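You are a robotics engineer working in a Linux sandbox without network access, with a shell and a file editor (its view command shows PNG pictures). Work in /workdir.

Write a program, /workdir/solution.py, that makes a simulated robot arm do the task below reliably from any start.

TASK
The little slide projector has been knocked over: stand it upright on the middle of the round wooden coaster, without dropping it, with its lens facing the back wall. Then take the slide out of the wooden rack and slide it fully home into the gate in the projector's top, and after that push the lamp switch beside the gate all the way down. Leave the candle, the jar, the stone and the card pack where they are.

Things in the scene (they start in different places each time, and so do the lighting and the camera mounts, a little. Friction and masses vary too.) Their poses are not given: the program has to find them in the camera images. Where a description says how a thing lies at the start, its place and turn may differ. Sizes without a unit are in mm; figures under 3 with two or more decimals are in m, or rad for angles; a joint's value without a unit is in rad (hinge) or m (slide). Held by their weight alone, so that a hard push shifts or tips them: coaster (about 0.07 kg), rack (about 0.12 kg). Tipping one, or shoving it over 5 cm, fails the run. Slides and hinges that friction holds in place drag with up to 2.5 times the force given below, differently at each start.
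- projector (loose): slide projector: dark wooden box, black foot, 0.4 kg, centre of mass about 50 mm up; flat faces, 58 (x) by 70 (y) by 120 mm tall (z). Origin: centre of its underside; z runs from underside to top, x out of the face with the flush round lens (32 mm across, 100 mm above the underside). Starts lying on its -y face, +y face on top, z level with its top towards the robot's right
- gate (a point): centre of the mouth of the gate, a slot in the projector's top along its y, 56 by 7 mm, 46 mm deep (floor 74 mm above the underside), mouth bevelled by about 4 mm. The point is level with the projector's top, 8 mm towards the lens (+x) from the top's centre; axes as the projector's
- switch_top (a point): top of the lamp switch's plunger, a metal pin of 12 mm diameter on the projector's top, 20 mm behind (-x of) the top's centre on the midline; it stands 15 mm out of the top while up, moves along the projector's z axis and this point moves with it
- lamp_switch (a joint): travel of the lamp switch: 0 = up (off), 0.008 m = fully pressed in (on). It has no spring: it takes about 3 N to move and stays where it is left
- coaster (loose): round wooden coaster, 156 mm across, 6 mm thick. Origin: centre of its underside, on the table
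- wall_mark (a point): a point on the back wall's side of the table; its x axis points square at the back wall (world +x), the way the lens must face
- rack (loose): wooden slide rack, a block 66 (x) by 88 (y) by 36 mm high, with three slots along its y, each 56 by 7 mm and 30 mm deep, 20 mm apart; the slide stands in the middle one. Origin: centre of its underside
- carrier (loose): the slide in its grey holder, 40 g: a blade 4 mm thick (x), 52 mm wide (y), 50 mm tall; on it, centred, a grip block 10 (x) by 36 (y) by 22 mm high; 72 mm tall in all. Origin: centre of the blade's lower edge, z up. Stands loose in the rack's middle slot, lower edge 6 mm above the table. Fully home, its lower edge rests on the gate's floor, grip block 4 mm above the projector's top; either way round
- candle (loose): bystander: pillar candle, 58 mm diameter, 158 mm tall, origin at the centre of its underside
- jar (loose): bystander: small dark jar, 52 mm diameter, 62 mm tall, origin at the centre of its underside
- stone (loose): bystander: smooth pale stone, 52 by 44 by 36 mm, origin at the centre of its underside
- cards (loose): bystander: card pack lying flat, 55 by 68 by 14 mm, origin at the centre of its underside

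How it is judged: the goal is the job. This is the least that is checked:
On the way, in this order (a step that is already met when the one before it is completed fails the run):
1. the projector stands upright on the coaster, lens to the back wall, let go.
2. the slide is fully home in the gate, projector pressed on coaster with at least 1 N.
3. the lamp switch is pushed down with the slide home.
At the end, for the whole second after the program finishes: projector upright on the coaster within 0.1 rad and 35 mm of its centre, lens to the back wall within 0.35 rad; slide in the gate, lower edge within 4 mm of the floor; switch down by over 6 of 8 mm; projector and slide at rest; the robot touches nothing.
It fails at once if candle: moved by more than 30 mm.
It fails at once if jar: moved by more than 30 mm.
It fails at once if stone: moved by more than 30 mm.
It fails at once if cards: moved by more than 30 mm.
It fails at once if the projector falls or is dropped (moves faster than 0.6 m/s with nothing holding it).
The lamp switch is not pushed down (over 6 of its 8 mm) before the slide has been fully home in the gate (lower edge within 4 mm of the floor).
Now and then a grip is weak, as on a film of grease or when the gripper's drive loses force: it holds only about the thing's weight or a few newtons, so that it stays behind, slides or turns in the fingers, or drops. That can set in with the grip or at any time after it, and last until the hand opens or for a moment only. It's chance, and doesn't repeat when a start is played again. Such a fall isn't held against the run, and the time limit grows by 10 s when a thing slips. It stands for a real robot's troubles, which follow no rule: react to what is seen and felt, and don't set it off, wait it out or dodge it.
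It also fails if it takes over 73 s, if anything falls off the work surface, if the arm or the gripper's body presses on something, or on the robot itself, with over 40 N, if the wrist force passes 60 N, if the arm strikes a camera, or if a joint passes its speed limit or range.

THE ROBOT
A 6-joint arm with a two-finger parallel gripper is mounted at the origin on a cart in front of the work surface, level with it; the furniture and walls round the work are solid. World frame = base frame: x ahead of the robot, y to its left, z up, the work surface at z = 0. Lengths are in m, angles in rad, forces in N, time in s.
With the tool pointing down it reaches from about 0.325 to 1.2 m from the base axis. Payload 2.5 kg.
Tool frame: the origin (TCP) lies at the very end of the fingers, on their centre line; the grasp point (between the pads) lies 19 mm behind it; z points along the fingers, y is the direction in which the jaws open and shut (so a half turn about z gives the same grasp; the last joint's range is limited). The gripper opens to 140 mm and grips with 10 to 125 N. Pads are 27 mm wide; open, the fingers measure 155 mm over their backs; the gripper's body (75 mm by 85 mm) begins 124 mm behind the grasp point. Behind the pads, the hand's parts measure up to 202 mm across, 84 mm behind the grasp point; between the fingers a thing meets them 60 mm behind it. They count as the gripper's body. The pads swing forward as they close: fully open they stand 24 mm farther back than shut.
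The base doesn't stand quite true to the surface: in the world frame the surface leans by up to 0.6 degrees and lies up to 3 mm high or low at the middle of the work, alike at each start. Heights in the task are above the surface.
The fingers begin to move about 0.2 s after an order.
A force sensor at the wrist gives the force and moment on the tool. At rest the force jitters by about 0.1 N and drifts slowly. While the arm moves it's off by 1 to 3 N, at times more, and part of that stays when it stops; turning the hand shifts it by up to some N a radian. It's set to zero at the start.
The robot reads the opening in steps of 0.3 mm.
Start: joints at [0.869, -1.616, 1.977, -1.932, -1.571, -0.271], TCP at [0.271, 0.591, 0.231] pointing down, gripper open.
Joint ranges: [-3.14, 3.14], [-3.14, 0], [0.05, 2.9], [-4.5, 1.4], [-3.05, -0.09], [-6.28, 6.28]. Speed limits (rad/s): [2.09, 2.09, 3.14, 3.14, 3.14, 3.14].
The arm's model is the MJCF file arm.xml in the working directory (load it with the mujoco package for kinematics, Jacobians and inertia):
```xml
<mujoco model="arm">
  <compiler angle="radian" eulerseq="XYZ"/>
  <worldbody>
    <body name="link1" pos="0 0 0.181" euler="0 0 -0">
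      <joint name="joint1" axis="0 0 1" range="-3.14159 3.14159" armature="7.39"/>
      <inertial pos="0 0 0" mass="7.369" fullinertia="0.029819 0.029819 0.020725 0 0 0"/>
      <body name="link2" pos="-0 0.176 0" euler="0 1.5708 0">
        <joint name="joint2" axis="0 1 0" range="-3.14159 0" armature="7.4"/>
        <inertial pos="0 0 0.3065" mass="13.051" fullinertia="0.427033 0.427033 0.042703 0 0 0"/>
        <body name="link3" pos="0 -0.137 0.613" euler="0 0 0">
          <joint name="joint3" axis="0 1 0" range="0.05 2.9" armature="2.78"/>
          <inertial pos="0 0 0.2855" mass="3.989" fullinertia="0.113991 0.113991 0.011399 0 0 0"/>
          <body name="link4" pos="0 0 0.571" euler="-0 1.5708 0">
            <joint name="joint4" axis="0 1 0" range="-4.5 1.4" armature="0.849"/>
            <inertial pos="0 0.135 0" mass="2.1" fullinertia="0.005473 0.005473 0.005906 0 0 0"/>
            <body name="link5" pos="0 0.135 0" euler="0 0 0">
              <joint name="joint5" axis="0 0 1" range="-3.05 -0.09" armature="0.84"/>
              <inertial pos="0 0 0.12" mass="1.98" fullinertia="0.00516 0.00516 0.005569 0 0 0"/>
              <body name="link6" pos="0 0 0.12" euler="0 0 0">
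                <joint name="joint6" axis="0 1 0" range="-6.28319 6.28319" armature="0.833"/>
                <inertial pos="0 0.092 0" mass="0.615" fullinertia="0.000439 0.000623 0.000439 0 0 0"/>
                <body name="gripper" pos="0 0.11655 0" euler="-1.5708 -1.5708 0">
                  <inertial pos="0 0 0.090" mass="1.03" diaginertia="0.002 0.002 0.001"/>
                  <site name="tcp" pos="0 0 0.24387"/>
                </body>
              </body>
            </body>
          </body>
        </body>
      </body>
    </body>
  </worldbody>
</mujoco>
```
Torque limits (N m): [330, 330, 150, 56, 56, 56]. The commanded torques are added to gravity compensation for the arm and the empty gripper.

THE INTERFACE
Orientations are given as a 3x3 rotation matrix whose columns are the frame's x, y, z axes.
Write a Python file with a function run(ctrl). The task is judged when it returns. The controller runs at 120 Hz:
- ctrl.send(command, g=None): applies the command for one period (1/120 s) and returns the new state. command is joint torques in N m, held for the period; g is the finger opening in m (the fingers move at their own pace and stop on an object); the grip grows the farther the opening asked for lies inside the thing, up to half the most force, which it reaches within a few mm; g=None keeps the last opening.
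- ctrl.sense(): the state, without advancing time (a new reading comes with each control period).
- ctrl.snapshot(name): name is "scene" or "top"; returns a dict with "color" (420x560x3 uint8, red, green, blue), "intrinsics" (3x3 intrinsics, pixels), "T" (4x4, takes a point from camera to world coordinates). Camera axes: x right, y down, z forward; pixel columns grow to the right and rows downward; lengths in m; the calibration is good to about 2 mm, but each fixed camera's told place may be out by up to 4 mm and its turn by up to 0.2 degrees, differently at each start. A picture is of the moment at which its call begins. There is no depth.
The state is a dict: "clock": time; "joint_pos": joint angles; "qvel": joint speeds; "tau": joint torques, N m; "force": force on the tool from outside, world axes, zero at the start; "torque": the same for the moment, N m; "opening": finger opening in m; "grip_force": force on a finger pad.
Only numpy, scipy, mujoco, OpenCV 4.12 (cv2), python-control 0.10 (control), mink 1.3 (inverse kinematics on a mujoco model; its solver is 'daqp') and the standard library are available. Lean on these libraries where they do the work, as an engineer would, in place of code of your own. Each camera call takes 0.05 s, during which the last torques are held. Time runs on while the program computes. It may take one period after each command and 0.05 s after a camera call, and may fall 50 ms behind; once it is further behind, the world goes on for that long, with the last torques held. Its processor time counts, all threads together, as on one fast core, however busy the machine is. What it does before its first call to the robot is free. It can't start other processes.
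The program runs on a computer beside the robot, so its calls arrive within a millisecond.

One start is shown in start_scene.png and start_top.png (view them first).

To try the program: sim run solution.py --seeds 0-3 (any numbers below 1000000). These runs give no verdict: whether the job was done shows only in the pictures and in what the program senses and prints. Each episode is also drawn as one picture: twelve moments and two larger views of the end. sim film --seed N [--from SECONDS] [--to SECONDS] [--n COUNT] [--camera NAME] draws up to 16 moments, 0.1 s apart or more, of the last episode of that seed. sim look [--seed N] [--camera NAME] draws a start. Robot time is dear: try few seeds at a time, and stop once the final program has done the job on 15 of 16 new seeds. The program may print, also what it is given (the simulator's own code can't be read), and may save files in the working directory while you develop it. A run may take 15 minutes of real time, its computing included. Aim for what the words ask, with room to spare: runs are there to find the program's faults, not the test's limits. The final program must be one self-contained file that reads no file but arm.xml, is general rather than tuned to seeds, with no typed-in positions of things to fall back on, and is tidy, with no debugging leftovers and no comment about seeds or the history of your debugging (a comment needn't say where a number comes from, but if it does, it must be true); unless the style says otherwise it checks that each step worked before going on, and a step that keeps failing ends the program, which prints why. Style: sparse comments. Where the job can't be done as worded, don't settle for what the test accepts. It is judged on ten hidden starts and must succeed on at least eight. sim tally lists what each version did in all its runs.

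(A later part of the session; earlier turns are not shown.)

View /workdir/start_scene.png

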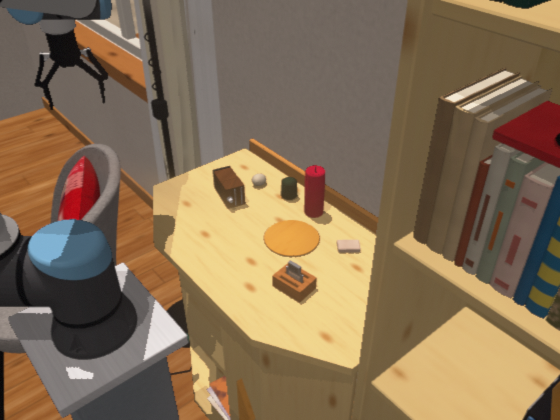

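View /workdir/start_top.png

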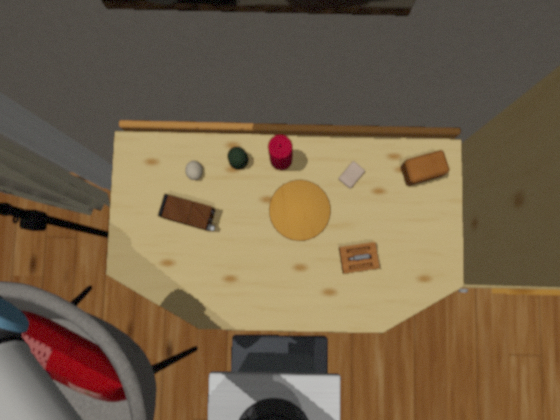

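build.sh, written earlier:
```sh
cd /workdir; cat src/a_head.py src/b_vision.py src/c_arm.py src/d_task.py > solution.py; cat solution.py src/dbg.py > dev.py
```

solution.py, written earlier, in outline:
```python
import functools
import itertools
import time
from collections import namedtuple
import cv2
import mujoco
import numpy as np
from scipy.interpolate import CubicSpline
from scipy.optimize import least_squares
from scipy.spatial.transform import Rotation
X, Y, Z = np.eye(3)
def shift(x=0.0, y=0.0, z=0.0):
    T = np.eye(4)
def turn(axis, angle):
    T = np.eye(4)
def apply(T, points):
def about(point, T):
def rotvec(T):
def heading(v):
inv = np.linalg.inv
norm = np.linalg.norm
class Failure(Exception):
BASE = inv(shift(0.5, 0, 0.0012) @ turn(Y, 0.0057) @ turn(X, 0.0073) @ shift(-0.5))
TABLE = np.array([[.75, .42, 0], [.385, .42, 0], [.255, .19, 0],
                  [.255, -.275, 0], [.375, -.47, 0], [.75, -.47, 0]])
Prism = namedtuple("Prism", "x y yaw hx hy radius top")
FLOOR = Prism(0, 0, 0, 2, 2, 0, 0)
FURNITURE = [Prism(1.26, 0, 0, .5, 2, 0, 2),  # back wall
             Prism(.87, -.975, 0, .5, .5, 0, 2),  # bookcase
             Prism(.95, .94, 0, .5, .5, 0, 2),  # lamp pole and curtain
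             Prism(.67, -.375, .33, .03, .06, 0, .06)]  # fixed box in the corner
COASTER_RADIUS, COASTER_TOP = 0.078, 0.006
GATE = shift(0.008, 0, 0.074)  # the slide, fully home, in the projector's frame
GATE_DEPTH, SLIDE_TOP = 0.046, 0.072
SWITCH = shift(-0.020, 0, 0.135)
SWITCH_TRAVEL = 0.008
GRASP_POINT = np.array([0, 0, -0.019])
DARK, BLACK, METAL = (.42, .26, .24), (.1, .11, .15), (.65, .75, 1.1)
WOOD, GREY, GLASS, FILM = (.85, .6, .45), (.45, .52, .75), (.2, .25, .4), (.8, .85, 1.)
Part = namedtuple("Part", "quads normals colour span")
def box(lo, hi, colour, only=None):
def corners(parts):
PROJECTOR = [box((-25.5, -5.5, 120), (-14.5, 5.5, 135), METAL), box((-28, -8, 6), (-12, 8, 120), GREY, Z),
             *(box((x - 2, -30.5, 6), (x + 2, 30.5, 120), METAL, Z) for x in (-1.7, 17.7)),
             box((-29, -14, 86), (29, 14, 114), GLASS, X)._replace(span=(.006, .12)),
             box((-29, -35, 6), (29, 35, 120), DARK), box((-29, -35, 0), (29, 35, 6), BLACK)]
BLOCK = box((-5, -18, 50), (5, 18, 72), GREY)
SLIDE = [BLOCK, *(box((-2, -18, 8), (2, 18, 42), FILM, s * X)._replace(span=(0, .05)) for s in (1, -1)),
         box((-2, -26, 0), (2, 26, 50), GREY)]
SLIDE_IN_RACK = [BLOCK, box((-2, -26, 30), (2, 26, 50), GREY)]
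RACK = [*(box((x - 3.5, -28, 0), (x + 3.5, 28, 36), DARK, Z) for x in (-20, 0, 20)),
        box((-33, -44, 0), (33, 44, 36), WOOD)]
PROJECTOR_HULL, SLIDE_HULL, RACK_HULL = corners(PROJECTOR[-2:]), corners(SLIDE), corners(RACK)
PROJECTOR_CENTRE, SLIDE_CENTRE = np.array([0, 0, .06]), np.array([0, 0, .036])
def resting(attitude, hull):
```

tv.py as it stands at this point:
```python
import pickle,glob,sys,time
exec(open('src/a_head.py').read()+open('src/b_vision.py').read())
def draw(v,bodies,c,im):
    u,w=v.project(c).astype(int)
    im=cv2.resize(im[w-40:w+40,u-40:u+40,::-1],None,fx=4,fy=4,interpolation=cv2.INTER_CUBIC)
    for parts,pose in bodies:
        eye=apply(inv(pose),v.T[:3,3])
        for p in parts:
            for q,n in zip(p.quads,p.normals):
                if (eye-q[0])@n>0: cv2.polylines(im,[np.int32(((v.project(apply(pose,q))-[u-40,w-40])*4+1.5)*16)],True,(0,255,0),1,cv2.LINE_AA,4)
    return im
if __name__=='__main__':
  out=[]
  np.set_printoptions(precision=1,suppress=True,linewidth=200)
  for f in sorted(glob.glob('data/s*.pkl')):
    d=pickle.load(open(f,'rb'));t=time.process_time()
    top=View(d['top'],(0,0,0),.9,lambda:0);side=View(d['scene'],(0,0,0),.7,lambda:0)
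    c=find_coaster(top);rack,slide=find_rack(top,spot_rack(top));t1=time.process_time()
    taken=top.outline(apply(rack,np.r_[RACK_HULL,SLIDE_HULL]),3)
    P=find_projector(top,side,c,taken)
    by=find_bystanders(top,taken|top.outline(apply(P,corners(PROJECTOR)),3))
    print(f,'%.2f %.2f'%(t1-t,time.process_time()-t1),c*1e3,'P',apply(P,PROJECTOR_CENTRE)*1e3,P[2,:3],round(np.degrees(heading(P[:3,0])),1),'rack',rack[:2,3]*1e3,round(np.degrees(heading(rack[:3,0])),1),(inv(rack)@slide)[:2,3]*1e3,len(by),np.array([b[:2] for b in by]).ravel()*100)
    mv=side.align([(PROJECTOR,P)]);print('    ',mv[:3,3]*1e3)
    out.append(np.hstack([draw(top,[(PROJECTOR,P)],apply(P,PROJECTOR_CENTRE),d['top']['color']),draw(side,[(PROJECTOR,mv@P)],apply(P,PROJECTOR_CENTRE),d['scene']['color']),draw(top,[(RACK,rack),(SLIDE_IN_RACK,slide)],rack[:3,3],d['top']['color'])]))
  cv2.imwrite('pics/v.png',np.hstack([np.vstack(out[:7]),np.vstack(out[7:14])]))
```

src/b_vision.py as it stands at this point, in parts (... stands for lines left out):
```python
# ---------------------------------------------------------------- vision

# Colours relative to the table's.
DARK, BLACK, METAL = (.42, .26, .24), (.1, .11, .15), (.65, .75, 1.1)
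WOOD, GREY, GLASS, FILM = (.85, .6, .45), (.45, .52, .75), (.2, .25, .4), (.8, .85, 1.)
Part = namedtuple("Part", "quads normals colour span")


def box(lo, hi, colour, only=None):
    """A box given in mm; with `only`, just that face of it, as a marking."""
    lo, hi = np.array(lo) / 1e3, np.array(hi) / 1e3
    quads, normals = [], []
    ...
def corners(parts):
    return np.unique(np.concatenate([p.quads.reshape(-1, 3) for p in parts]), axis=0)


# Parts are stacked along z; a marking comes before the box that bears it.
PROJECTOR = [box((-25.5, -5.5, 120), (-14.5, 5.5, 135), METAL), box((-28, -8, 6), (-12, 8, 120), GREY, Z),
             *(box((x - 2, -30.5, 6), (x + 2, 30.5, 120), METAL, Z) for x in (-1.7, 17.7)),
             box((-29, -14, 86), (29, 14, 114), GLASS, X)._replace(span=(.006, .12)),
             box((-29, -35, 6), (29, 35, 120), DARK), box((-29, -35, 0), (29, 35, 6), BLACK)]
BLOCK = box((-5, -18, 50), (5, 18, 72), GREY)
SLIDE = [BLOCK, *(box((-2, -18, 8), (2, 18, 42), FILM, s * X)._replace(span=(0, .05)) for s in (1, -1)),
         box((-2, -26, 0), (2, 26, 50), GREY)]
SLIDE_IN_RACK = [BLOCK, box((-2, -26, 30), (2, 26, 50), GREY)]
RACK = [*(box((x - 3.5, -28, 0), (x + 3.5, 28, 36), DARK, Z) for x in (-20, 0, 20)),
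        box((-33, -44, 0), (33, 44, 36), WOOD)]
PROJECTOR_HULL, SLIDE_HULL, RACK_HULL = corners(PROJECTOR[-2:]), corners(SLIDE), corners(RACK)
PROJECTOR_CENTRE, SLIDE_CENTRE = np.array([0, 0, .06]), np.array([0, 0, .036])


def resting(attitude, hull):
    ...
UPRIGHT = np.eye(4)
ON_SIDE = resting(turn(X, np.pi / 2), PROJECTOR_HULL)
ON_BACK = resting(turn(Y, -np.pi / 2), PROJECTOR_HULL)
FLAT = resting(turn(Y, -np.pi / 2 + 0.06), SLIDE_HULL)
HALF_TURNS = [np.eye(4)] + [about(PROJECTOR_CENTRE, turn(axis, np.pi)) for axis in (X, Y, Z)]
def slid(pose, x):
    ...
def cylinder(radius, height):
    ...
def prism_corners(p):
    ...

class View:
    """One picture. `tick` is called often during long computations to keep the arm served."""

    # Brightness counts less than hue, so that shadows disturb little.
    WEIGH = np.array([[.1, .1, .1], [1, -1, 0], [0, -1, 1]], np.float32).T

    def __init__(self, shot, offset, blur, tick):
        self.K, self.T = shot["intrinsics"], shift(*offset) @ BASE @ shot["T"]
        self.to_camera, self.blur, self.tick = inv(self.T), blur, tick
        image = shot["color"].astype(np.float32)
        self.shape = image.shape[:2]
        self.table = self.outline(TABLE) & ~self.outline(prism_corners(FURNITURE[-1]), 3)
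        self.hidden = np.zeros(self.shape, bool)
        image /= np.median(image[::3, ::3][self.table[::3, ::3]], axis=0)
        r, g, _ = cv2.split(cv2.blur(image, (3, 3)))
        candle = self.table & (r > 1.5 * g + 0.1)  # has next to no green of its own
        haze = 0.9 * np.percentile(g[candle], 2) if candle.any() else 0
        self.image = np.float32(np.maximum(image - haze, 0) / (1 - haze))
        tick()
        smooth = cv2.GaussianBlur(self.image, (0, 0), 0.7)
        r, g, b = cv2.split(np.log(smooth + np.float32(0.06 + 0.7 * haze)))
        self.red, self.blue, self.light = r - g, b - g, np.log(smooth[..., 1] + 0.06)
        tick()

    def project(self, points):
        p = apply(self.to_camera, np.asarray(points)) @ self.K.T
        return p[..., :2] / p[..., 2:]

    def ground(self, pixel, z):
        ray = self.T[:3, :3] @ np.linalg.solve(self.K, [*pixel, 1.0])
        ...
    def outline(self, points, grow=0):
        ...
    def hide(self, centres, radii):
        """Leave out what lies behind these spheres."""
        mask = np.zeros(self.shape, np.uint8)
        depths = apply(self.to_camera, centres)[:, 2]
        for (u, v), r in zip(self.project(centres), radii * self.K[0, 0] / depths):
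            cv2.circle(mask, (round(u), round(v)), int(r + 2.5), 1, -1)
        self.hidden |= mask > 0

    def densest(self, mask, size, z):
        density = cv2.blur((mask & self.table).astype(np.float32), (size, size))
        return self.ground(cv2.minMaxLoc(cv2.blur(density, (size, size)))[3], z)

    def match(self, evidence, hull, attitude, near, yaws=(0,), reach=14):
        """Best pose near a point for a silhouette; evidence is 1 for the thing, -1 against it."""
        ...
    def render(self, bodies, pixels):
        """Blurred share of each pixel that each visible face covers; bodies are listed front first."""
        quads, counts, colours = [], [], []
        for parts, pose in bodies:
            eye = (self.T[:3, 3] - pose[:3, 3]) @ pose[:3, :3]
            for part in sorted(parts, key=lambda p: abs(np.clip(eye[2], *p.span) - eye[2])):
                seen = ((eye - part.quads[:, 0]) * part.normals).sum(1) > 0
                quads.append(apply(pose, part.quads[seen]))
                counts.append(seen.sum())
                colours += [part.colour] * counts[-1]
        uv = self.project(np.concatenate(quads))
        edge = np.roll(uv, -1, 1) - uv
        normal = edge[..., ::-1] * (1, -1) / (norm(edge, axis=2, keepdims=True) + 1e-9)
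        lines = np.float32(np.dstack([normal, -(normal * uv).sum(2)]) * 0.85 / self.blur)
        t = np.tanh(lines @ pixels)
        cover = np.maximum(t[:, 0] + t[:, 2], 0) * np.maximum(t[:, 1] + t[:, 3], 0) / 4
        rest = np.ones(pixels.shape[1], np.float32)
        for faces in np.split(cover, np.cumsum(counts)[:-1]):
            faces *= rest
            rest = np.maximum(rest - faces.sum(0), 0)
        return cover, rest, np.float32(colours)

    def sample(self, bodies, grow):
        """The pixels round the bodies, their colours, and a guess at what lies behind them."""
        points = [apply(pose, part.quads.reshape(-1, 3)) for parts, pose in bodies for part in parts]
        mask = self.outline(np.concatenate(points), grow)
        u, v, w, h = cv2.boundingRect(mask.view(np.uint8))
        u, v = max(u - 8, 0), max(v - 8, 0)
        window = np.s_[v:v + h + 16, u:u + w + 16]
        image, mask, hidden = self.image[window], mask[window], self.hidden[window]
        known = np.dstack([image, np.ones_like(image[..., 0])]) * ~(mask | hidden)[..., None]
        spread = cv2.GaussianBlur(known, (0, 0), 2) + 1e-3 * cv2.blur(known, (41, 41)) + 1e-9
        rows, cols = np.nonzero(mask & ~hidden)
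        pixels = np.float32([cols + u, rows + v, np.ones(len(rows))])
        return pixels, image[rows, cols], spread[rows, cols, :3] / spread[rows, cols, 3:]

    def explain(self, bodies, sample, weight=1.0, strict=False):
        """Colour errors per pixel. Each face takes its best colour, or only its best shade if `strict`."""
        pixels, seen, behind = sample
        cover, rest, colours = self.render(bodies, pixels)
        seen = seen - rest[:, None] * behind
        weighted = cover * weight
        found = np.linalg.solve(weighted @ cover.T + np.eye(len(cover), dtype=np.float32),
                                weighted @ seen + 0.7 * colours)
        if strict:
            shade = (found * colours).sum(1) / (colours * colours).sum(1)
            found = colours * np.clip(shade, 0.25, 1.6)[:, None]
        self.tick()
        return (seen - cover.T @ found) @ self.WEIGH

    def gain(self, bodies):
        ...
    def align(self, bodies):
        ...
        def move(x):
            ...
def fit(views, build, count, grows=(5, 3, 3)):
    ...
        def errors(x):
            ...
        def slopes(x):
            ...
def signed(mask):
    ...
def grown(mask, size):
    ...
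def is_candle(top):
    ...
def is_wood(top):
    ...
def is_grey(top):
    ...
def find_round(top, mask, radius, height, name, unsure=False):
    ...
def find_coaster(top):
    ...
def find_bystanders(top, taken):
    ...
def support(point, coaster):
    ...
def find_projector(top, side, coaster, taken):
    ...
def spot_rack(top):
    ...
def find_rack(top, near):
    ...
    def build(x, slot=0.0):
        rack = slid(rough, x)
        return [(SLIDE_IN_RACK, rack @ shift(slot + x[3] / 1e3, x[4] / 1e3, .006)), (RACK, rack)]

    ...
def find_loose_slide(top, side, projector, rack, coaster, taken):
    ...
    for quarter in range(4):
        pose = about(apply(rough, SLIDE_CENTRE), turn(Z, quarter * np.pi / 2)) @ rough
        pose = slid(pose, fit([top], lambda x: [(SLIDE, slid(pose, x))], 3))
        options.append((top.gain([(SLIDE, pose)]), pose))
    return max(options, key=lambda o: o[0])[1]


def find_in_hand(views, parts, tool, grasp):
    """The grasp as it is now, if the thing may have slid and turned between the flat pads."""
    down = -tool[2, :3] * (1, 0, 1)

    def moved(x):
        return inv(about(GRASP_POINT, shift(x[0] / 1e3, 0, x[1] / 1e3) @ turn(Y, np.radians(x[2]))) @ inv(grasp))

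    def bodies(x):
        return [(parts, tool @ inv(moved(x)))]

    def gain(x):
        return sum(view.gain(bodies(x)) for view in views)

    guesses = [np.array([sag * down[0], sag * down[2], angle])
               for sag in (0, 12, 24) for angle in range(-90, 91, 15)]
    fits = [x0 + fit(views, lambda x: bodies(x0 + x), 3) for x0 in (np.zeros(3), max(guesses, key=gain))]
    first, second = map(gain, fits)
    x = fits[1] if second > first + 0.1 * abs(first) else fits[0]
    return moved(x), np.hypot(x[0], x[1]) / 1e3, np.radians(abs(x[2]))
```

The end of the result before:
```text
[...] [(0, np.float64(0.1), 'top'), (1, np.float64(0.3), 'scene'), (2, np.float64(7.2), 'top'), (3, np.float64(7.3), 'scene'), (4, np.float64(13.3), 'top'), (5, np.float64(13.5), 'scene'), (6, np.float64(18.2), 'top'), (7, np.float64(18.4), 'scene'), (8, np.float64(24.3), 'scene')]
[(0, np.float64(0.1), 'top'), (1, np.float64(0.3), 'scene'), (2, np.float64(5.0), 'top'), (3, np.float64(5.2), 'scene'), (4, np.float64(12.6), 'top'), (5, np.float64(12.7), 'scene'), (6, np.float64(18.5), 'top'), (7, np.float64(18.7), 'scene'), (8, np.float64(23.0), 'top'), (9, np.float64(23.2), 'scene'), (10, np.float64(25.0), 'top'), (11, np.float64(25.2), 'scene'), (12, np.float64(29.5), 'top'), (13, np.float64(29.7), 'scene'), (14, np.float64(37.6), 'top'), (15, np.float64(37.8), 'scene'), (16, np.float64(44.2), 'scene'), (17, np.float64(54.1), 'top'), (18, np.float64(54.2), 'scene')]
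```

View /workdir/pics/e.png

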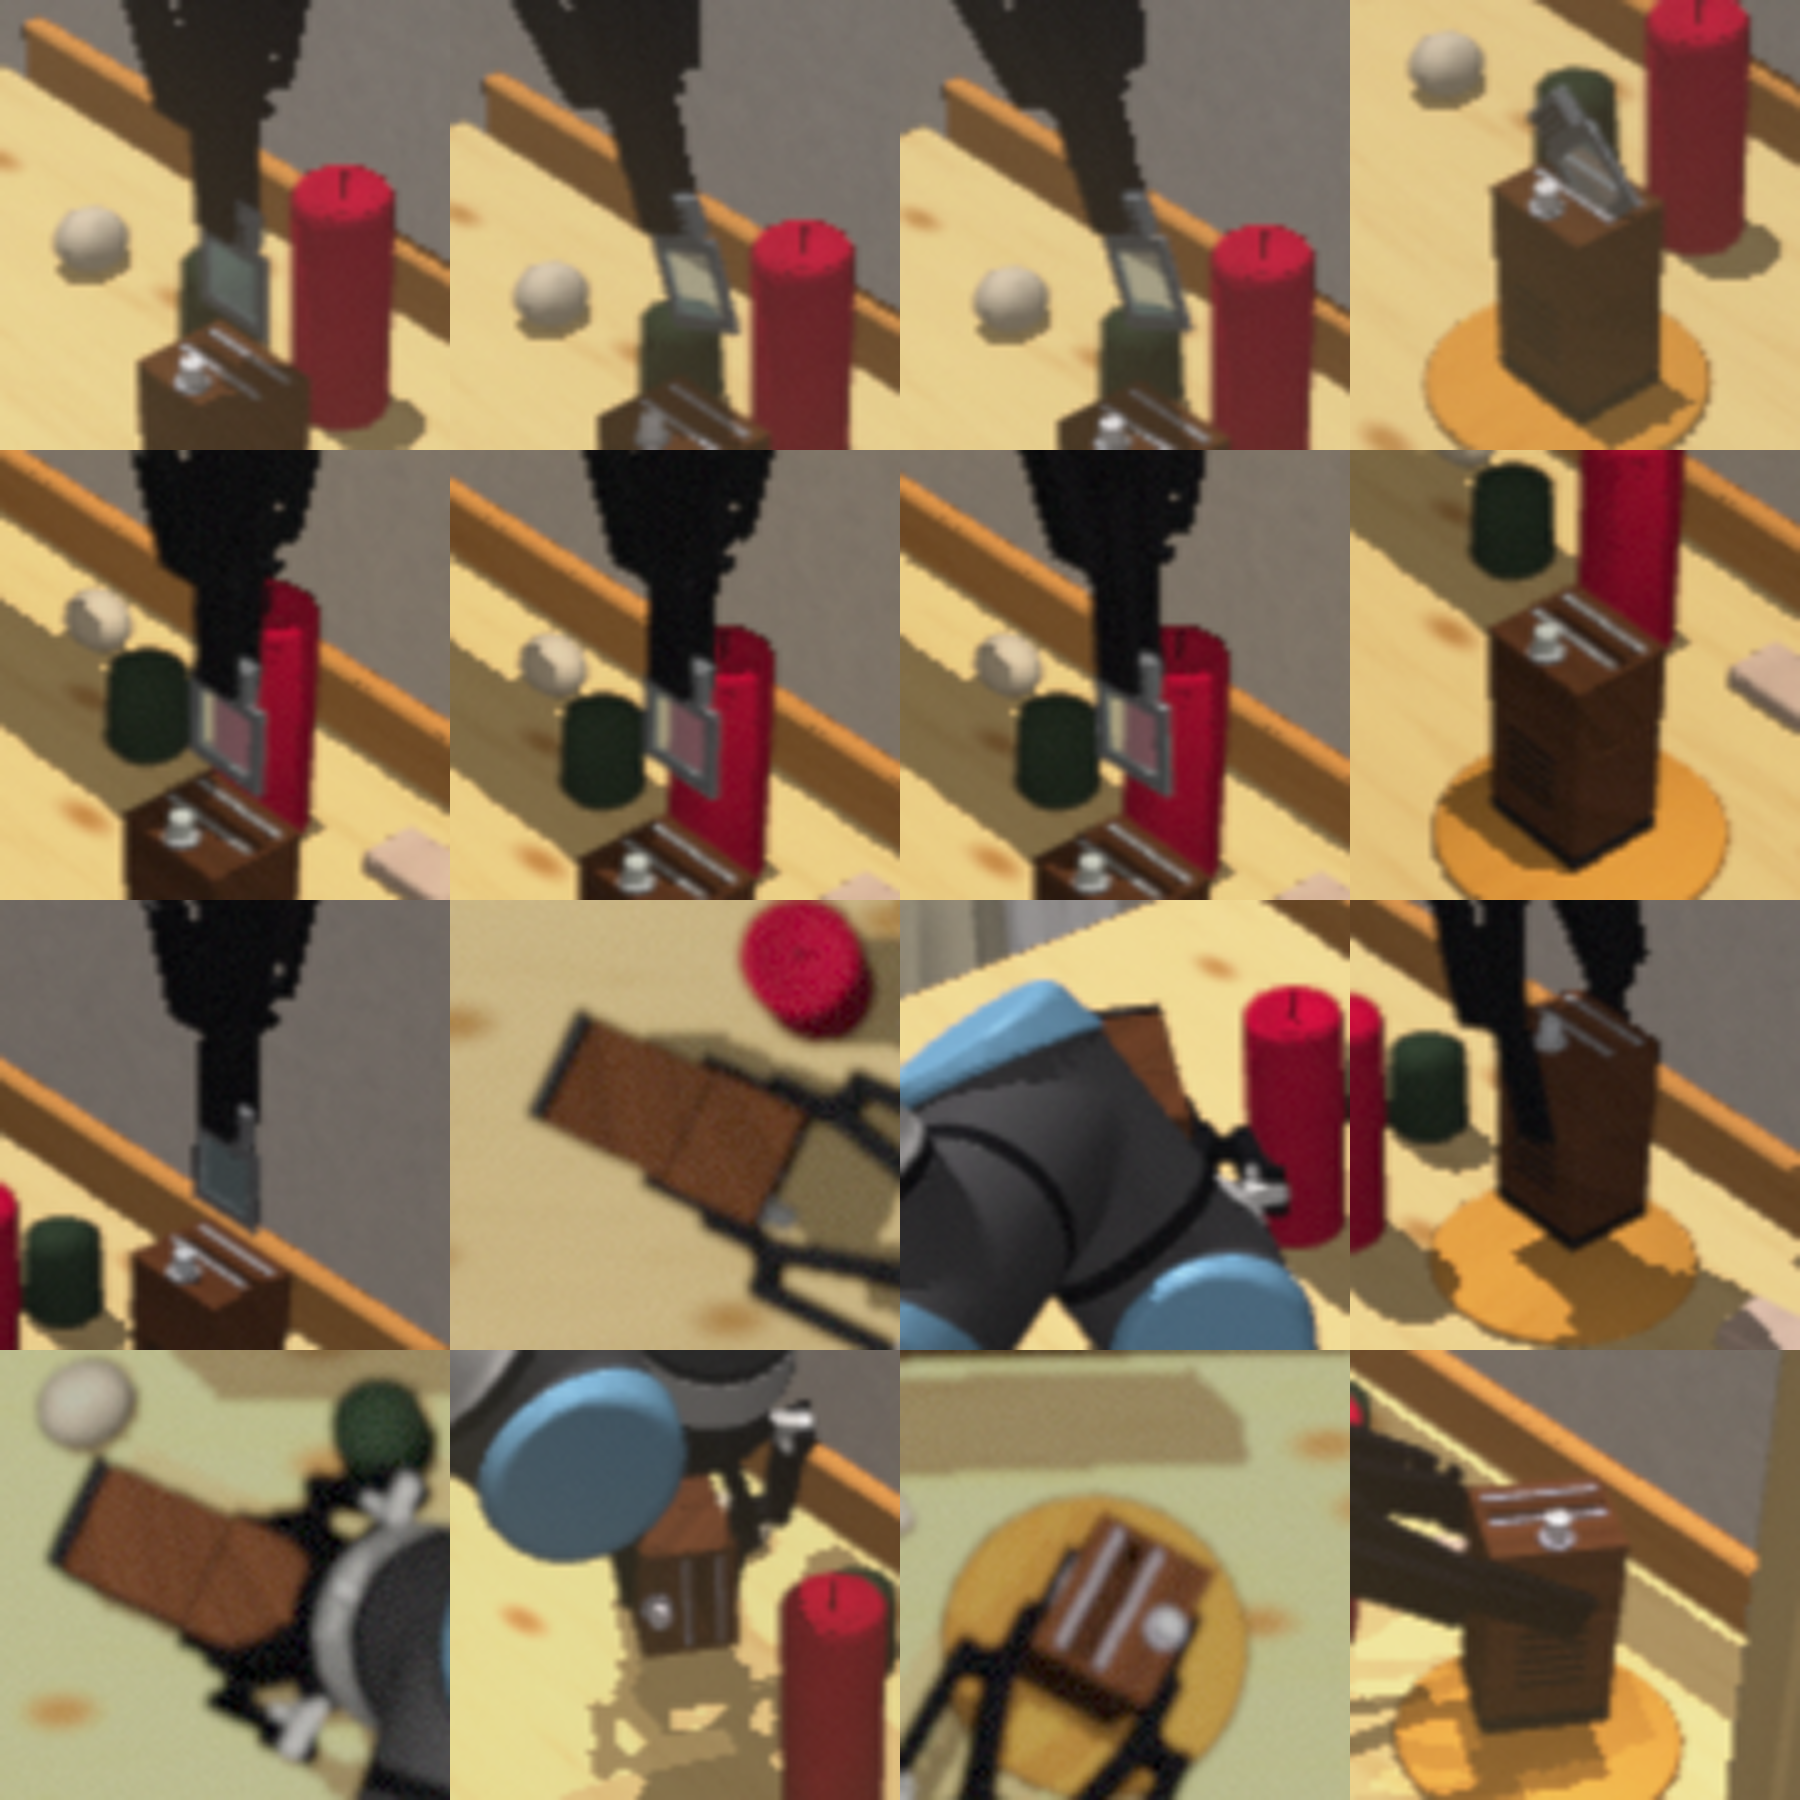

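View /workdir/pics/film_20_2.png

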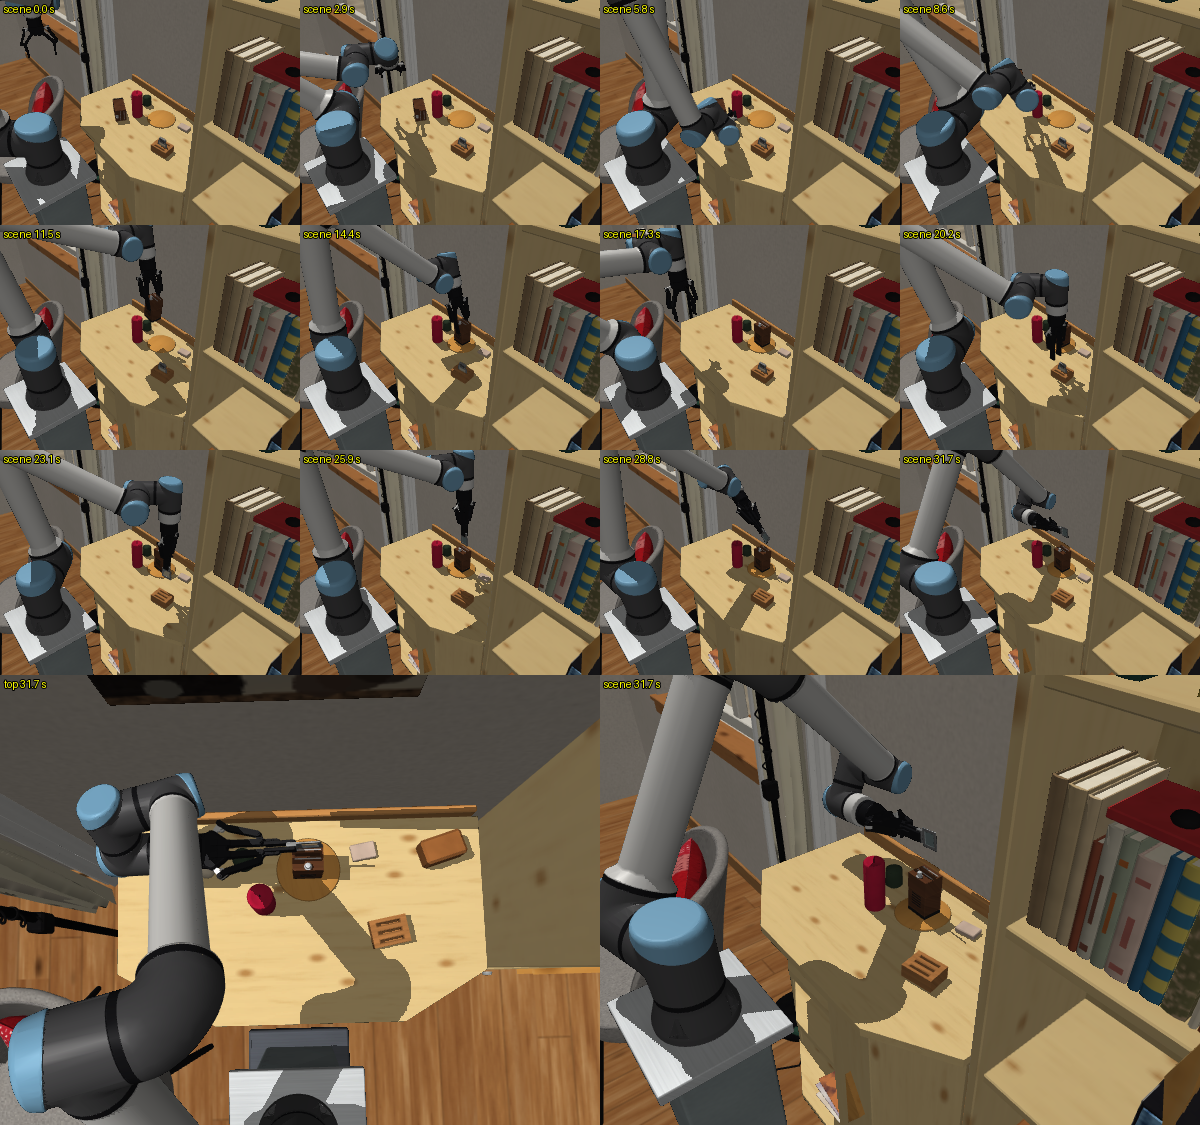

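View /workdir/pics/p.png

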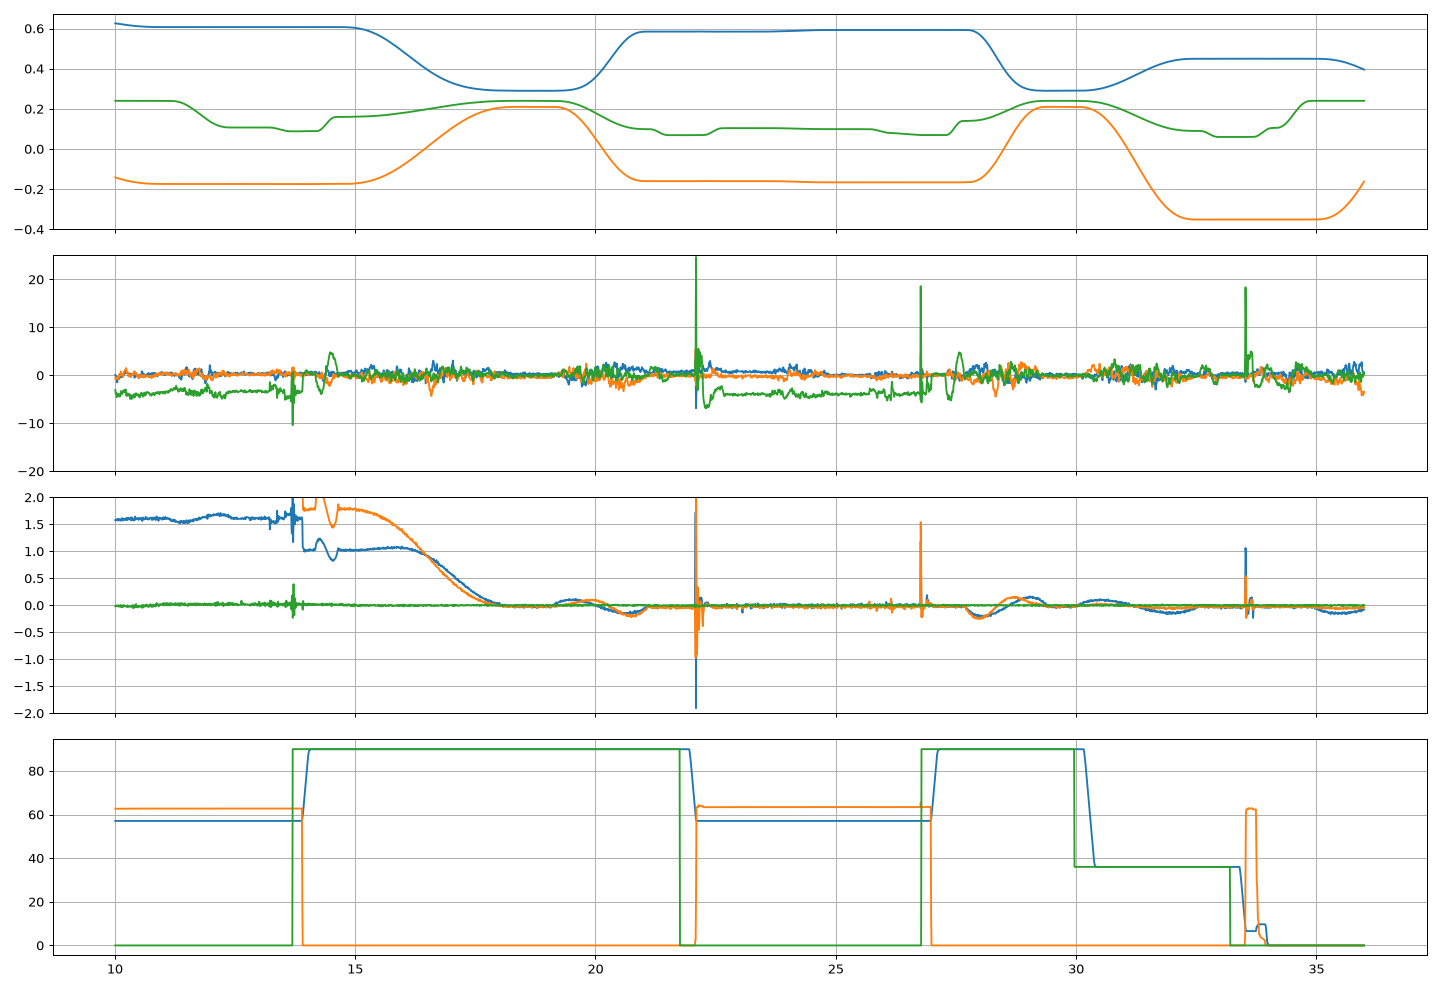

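```bash
cd /workdir; cat > w1.py <<'E'
import pickle
from solution import *
np.set_printoptions(precision=3,suppress=True,linewidth=200)
k=Kinematics()
L,EV=pickle.load(open('runs/5457.pkl','rb'));q=L[-1,1:7];c=k.links(q);print(q,c[17:],k.data.xmat[4].reshape(3,3)[:,1],(c[:,0]+k.LINKS[:,4]).max())
for t in ('8550','2547'):
  L,EV=pickle.load(open('runs/%s.pkl'%t,'rb'))
  for e in EV:
    if e[1]=='scene':
        v=View(e[2],e[3],1,lambda:0);print(np.median(e[2]['color'][v.table],0),e[2]['color'][20:80,260:360].mean((0,1)))
ims=[]
for t,ii in (('5457',(2,3)),('2547',(4,5))):
  L,EV=pickle.load(open('runs/%s.pkl'%t,'rb'));r=[]
  for i in ii:
    l,n,s,off=EV[i];v=View(s,off,1,lambda:0);h=hand_spheres(l[13]);v.hide(apply(k.forward(l[1:7]),h[:,:3]),h[:,3]);v.hide(k.links(l[1:7]),k.LINKS[:,4])
    im=cv2.resize(s['color'][...,::-1],None,fx=1.7,fy=1.7);m=cv2.resize(v.hidden.view(np.uint8),None,fx=1.7,fy=1.7)
    cv2.drawContours(im,cv2.findContours(m,cv2.RETR_LIST,cv2.CHAIN_APPROX_NONE)[0],-1,(0,255,0));r.append(im)
  ims.append(np.hstack(r))
cv2.imwrite('pics/e.png',np.vstack(ims))
E
python w1.py
```

View /workdir/pics/e.png

```text
[ 0.249 -0.961  1.736 -0.288 -2.863  0.464] [[0.68  0.216 0.327]
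 [0.724 0.227 0.283]
 [0.73  0.203 0.283]
 [0.719 0.247 0.283]
 [0.707 0.295 0.282]
 [0.7   0.36  0.299]
 [0.678 0.354 0.255]
 [0.66  0.349 0.22 ]] [-0.247  0.969  0.   ] 0.782475780981388
[220. 191. 130.] [111.663 105.65   99.773]
[223. 193. 132.] [117.771 111.47  105.325]
[229. 202. 138.] [121.093 114.64  108.315]
[225. 198. 135.] [116.057 109.819 103.745]
[230. 204. 139.] [89.512 87.799 86.261]
[229. 202. 138.] [113.013 107.444 102.216]
[228. 202. 138.] [115.702 109.82  104.183]
[225. 198. 135.] [116.129 109.893 103.812]
[225. 198. 135.] [116.028 109.794 103.717]
[225. 198. 135.] [116.051 109.82  103.723]
[225. 198. 135.] [116.042 109.82  103.736]
[225. 198. 135.] [116.029 109.798 103.722]
[224. 207. 137.] [103.643  95.977  88.785]
[224. 186. 123.] [108.502 100.573  93.149]
[163. 131. 106.] [117.513 108.945 100.904]
[229. 214. 141.] [107.735  99.814  92.366]
[229. 200. 133.] [111.226 110.255 107.583]
[230. 202. 134.] [113.601 112.188 109.045]
[230. 215. 142.] [108.006 100.081  92.617]
[230. 215. 142.] [108.036 100.093  92.632]
[231. 202. 134.] [73.809 82.749 89.51 ]
[230. 214. 142.] [107.929  99.984  92.54 ]
```

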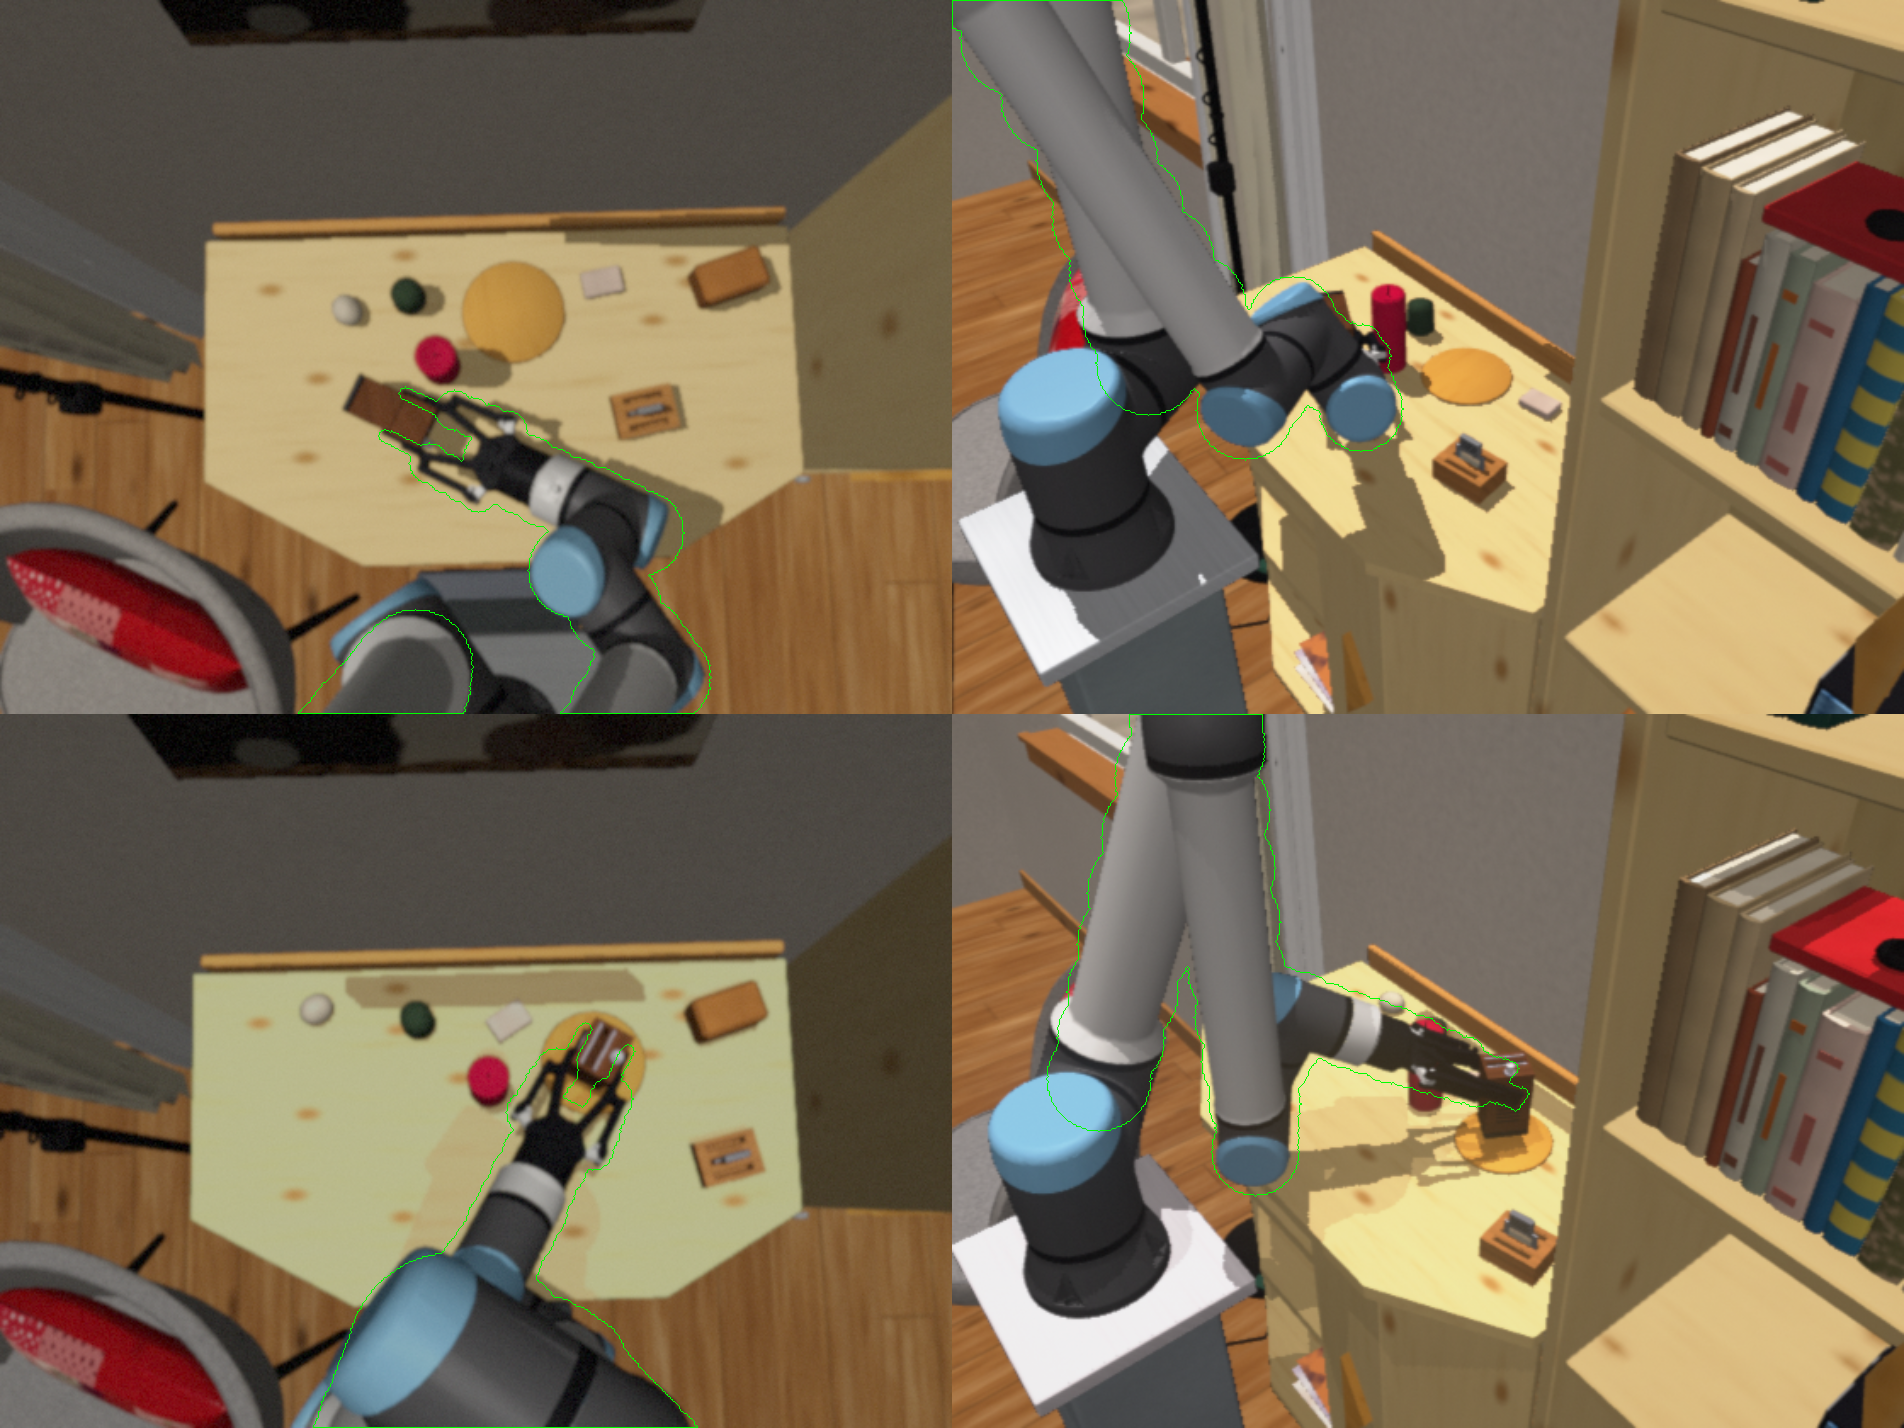

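```bash
cd /workdir; python - <<'E'
s=open('src/b_vision.py').read()
s=s.replace("(.2, .25, .4), (.8, .85, 1.)","(.2, .25, .4), (.5, .65, .95)")
s=s.replace('''Part = namedtuple("Part", "quads normals colour span")''','''Part = namedtuple("Part", "quads normals colour span opacity", defaults=[1.0])''')
a=s.index("SLIDE = [BLOCK");b=s.index("SLIDE_IN_RACK")
s=s[:a]+'''SLIDE = [BLOCK, box((-2, -26, 0), (2, 26, 7), GREY), box((-2, -26, 44), (2, 26, 50), GREY),
         box((-2, -26, 7), (2, -19, 44), GREY), box((-2, 19, 7), (2, 26, 44), GREY),
         box((-.1, -19, 7), (.1, 19, 44), FILM)._replace(opacity=0.5)]
'''+s[b:]
a=s.index("    def __init__(self, shot");b=s.index("    def project(")
s=s[:a]+'''    def __init__(self, shot, offset, blur, tick, earlier=None):
        self.K, self.T = shot["intrinsics"], shift(*offset) @ BASE @ shot["T"]
        self.to_camera, self.blur, self.tick = inv(self.T), blur, tick
        image = shot["color"].astype(np.float32)
        self.shape = image.shape[:2]
        self.table = self.outline(TABLE) & ~self.outline(prism_corners(FURNITURE[-1]), 3)
        self.hidden = np.zeros(self.shape, bool)
        self.backdrop = None
        self.coarse = image[::4, ::4] + 1
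        if earlier is None:
            self.white = np.median(self.coarse[self.table[::4, ::4]], axis=0)
            r, g, _ = cv2.split(cv2.blur(image / self.white, (3, 3)))
            candle = self.table & (r > 1.5 * g + 0.1)  # has next to no green of its own
            self.haze = 0.9 * float(np.percentile(g[candle], 2)) if candle.any() else 0.0
        else:
            self.white = earlier.white * np.median(self.coarse / earlier.coarse, axis=(0, 1))
            self.haze = earlier.haze
        self.image = np.maximum(image / self.white - self.haze, 0) / (1 - self.haze)
        tick()
        smooth = cv2.GaussianBlur(self.image, (0, 0), 0.7)
        r, g, b = cv2.split(np.log(smooth + (0.06 + 0.7 * self.haze)))
        self.red, self.blue, self.light = r - g, b - g, np.log(smooth[..., 1] + 0.06)
        tick()

'''+s[b:]
s=s.replace('''    def densest(''','''    def set_backdrop(self, earlier, gone):
        """Take the background from an earlier view, less the points `gone`, with today's shadows."""
        mask = earlier.outline(gone, 2).view(np.uint8)
        u, v, w, h = cv2.boundingRect(cv2.dilate(mask, np.ones((11, 11), np.uint8)))
        window, back = np.s_[v:v + h, u:u + w], earlier.image.copy()
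        back[window] = cv2.inpaint(cv2.convertScaleAbs(back[window], alpha=150), mask[window], 2, cv2.INPAINT_TELEA) / 150
        self.tick()
        shade = np.clip(self.image[..., 1] / (back[..., 1] + .01), .55, 1.8)
        bare = self.table & (abs(earlier.red + earlier.blue) < .3) & (earlier.light > -.8)
        self.backdrop = back * np.where(bare, shade, 1)[..., None]
        self.hidden |= earlier.hidden

    def densest(''')
s=s.replace("""        quads, counts, colours = [], [], []""","""        quads, counts, colours, opacity = [], [], [], []""")
s=s.replace("""                colours += [part.colour] * counts[-1]
""","""                colours += [part.colour] * counts[-1]
                opacity += [part.opacity / 4] * counts[-1]
""").replace("np.maximum(t[:, 1] + t[:, 3], 0) / 4","np.maximum(t[:, 1] + t[:, 3], 0) * np.float32(opacity)[:, None]")
a=s.index("        known = np.dstack");b=s.index("    def explain")
s=s[:a]+'''        rows, cols = np.nonzero(mask & ~hidden)
        pixels = np.float32([cols + u, rows + v, np.ones(len(rows))])
        if self.backdrop is not None:
            return pixels, image[rows, cols], self.backdrop[window][rows, cols]
        known = np.dstack([image, np.ones_like(image[..., 0])]) * ~(mask | hidden)[..., None]
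        spread = cv2.GaussianBlur(known, (0, 0), 2) + 1e-3 * cv2.blur(known, (41, 41)) + 1e-9
        return pixels, image[rows, cols], spread[rows, cols, :3] / spread[rows, cols, 3:]

'''+s[b:]
a=s.index("def find_in_hand")
s=s[:a]+'''def find_in_hand(views, parts, tool, grasp, sideways=(0,)):
    """The grasp as it is now, if the thing may have slid and turned between the flat pads.
    Also returns how far it has moved and turned."""
    down = -tool[2, [0, 2]]

    def moved(x):
        return grasp @ inv(about(GRASP_POINT, shift(x[0] / 1e3, 0, x[1] / 1e3) @ turn(Y, np.radians(x[2]))))

    def bodies(x):
        return [(parts, tool @ inv(moved(x)))]

    def gain(x):
        return sum(view.gain(bodies(x)) for view in views)

    guesses = [np.array([*(sag * down + (aside, 0)), angle])
               for sag in (-12, 0, 12, 24) for aside in sideways for angle in range(-60, 61, 12)]
    starts = [np.zeros(3), *sorted(guesses, key=gain)[-2:]]
    unmoved, *others = (x0 + fit(views, lambda x: bodies(x0 + x), 3, (6, 3, 3)) for x0 in starts)
    x = max(others, key=gain)
    if gain(x) < gain(unmoved) + 0.15 * abs(gain(x)):
        x = unmoved
    return moved(x), np.hypot(x[0], x[1]) / 1e3, np.radians(abs(x[2]))


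'''
open('src/b_vision.py','w').write(s)
E
sh build.sh; cat > ih.py <<'E'
import sys,pickle,glob,time
from solution import *
np.set_printoptions(precision=1,suppress=True,linewidth=220)
k=Kinematics();rng=np.random.default_rng(0)
def V(e,earlier=None,off=None):
    l,n,s,o=e;v=View(s,o if off is None else off,BLUR[n],lambda:0,earlier);h=hand_spheres(l[13]);v.hide(apply(k.forward(l[1:7]),h[:,:3]),h[:,3]);v.hide(k.links(l[1:7]),k.LINKS[:,4]);return v
def test(name,views,parts,tool,g,**kw):
    out=[];t=time.process_time()
    for x in [(0,0,0),(5,0,8),(0,-10,-20),(-6,-15,35),(10,8,-40)]:
        wrong=g@about(GRASP_POINT,shift(x[0]/1e3,0,x[1]/1e3)@turn(Y,np.radians(x[2]))) if tool[2,2]<-.9 or 1 else 0
        r=find_in_hand(views,parts,tool,wrong,**kw)[0];E=r@inv(g)
        out.append('(%.1f %.1f %.1fd)'%(E[1,3]*1e3,E[2,3]*1e3,np.degrees(rotvec(E)[0])))
    print(name,*out,'%.2fs'%((time.process_time()-t)/5))
if __name__=='__main__':
 for t,b,ii in (('0913',7,[8]),('8550',7,[8,9,10]),('0782',7,[8,9,10]),('5457',7,[8]),('2547',15,[16])):
    L,EV=pickle.load(open('runs/%s.pkl'%t,'rb'));back=V(EV[b])
    for i in ii:
        v=V(EV[i],back);v.set_backdrop(back,SLIDE_HULL+(.45,-.35,0));tool=k.forward(EV[i][0][1:7]);g=slide_grasps(False)[0].pose
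        test((t,i),[v],SLIDE,tool,g,sideways=(-12,0,12))
 for t,lean in (('0913',45),('8550',45),('0782',62),('5457',20),('2547',62)):
    L,EV=pickle.load(open('runs/%s.pkl'%t,'rb'));bt,bs=V(EV[0]),V(EV[1],off=EV[3][3]);P=find_projector(bt,bs,find_coaster(bt),np.zeros(bt.shape,bool))
    q=L[np.argmax(L[:,14]>30),1:7];g=inv(P)@k.forward(q)
    for i in (2,4):
        vs=[V(EV[i],bt),V(EV[i+1],bs)]
        for v,b in zip(vs,(bt,bs)): v.set_backdrop(b,apply(P,corners(PROJECTOR)))
        test((t,i),vs,PROJECTOR,k.forward(EV[i][0][1:7]),g)
E
OMP_NUM_THREADS=1 python ih.py
```

```text
('0913', 8) (0.8 0.1 0.3d) (2.0 0.4 -0.2d) (0.8 0.1 0.3d) (-2.0 0.1 -0.3d) (-1.8 0.1 -0.2d) 0.15s
('8550', 8) (0.3 0.2 0.1d) (1.8 -0.0 0.4d) (0.4 0.2 0.2d) (0.2 0.2 0.1d) (0.3 0.2 0.1d) 0.14s
('8550', 9) (0.9 -1.8 -0.9d) (1.3 -1.8 -0.6d) (1.1 -1.8 -0.8d) (1.0 -1.8 -0.9d) (0.8 -1.8 -1.1d) 0.14s
('8550', 10) (0.4 -1.8 -1.7d) (0.7 -1.8 -1.5d) (-6.5 2.1 -11.9d) (0.3 -1.8 -1.9d) (0.3 -1.8 -2.0d) 0.15s
('0782', 8) (-0.3 1.3 0.3d) (2.9 1.4 1.7d) (-0.3 1.3 0.3d) (-0.3 1.3 0.2d) (-0.3 1.3 0.3d) 0.14s
('0782', 9) (-0.4 0.8 -0.2d) (-0.4 0.8 -0.2d) (-0.4 0.8 -0.2d) (-0.4 0.8 -0.2d) (-0.4 0.8 -0.2d) 0.15s
('0782', 10) (-0.7 0.9 -0.2d) (1.9 0.8 0.8d) (-0.7 0.9 -0.2d) (-0.7 0.9 -0.2d) (-0.7 0.9 -0.2d) 0.15s
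('5457', 8) (1.6 -0.8 1.1d) (1.8 -0.8 1.3d) (1.6 -0.8 1.1d) (1.6 -0.8 1.1d) (1.6 -0.8 1.1d) 0.14s
('2547', 16) (0.7 -0.1 0.5d) (1.8 0.4 1.1d) (-13.5 5.0 -20.7d) (2.7 38.2 -0.1d) (0.7 -0.0 0.5d) 0.16s
('0913', 2) (1.8 0.1 -1.5d) (5.9 -0.7 -0.6d) (-3.2 5.6 -11.8d) (42.6 16.1 21.1d) (12.1 -3.3 3.8d) 0.21s
('0913', 4) (0.1 4.5 -1.4d) (1.9 3.1 -0.3d) (-8.0 5.9 -5.9d) (1.4 5.0 -0.8d) (0.2 4.6 -1.4d) 0.25s
('8550', 2) (14.0 -0.6 5.8d) (15.0 -0.1 5.5d) (-10.7 9.6 -17.8d) (59.3 42.8 37.6d) (16.3 -3.9 9.3d) 0.20s
('8550', 4) (5.4 -1.7 2.4d) (7.8 -3.2 3.7d) (5.6 -2.0 2.3d) (7.0 -1.7 3.2d) (7.1 -2.7 3.4d) 0.22s
('0782', 2) (3.5 -0.8 0.1d) (4.3 -0.9 0.7d) (-0.6 2.6 -9.7d) (18.9 -0.3 9.1d) (4.0 -2.3 1.0d) 0.24s
('0782', 4) (-9.1 -0.5 -1.7d) (-7.3 -0.5 -0.8d) (-11.3 -0.4 -5.3d) (-12.1 0.9 -6.6d) (-9.8 -0.5 -2.1d) 0.24s
('5457', 2) (1.7 2.6 -3.5d) (5.7 2.2 -2.8d) (-4.7 8.3 -13.2d) (0.6 7.6 -12.9d) (1.1 1.8 -3.6d) 0.21s
('5457', 4) (-2.8 -4.0 -0.4d) (1.5 -4.1 1.6d) (-7.9 -2.0 -4.0d) (-3.1 -3.9 -0.6d) (-3.4 -4.2 -0.9d) 0.27s
('2547', 2) (39.4 9.9 17.7d) (52.9 20.7 24.5d) (-2.2 10.2 -16.3d) (58.8 29.2 29.4d) (48.5 15.8 22.2d) 0.19s
('2547', 4) (-3.2 3.6 1.1d) (-1.8 -0.2 2.3d) (-0.3 4.0 2.5d) (-5.0 10.0 -1.0d) (-2.6 3.6 1.5d) 0.22s
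```

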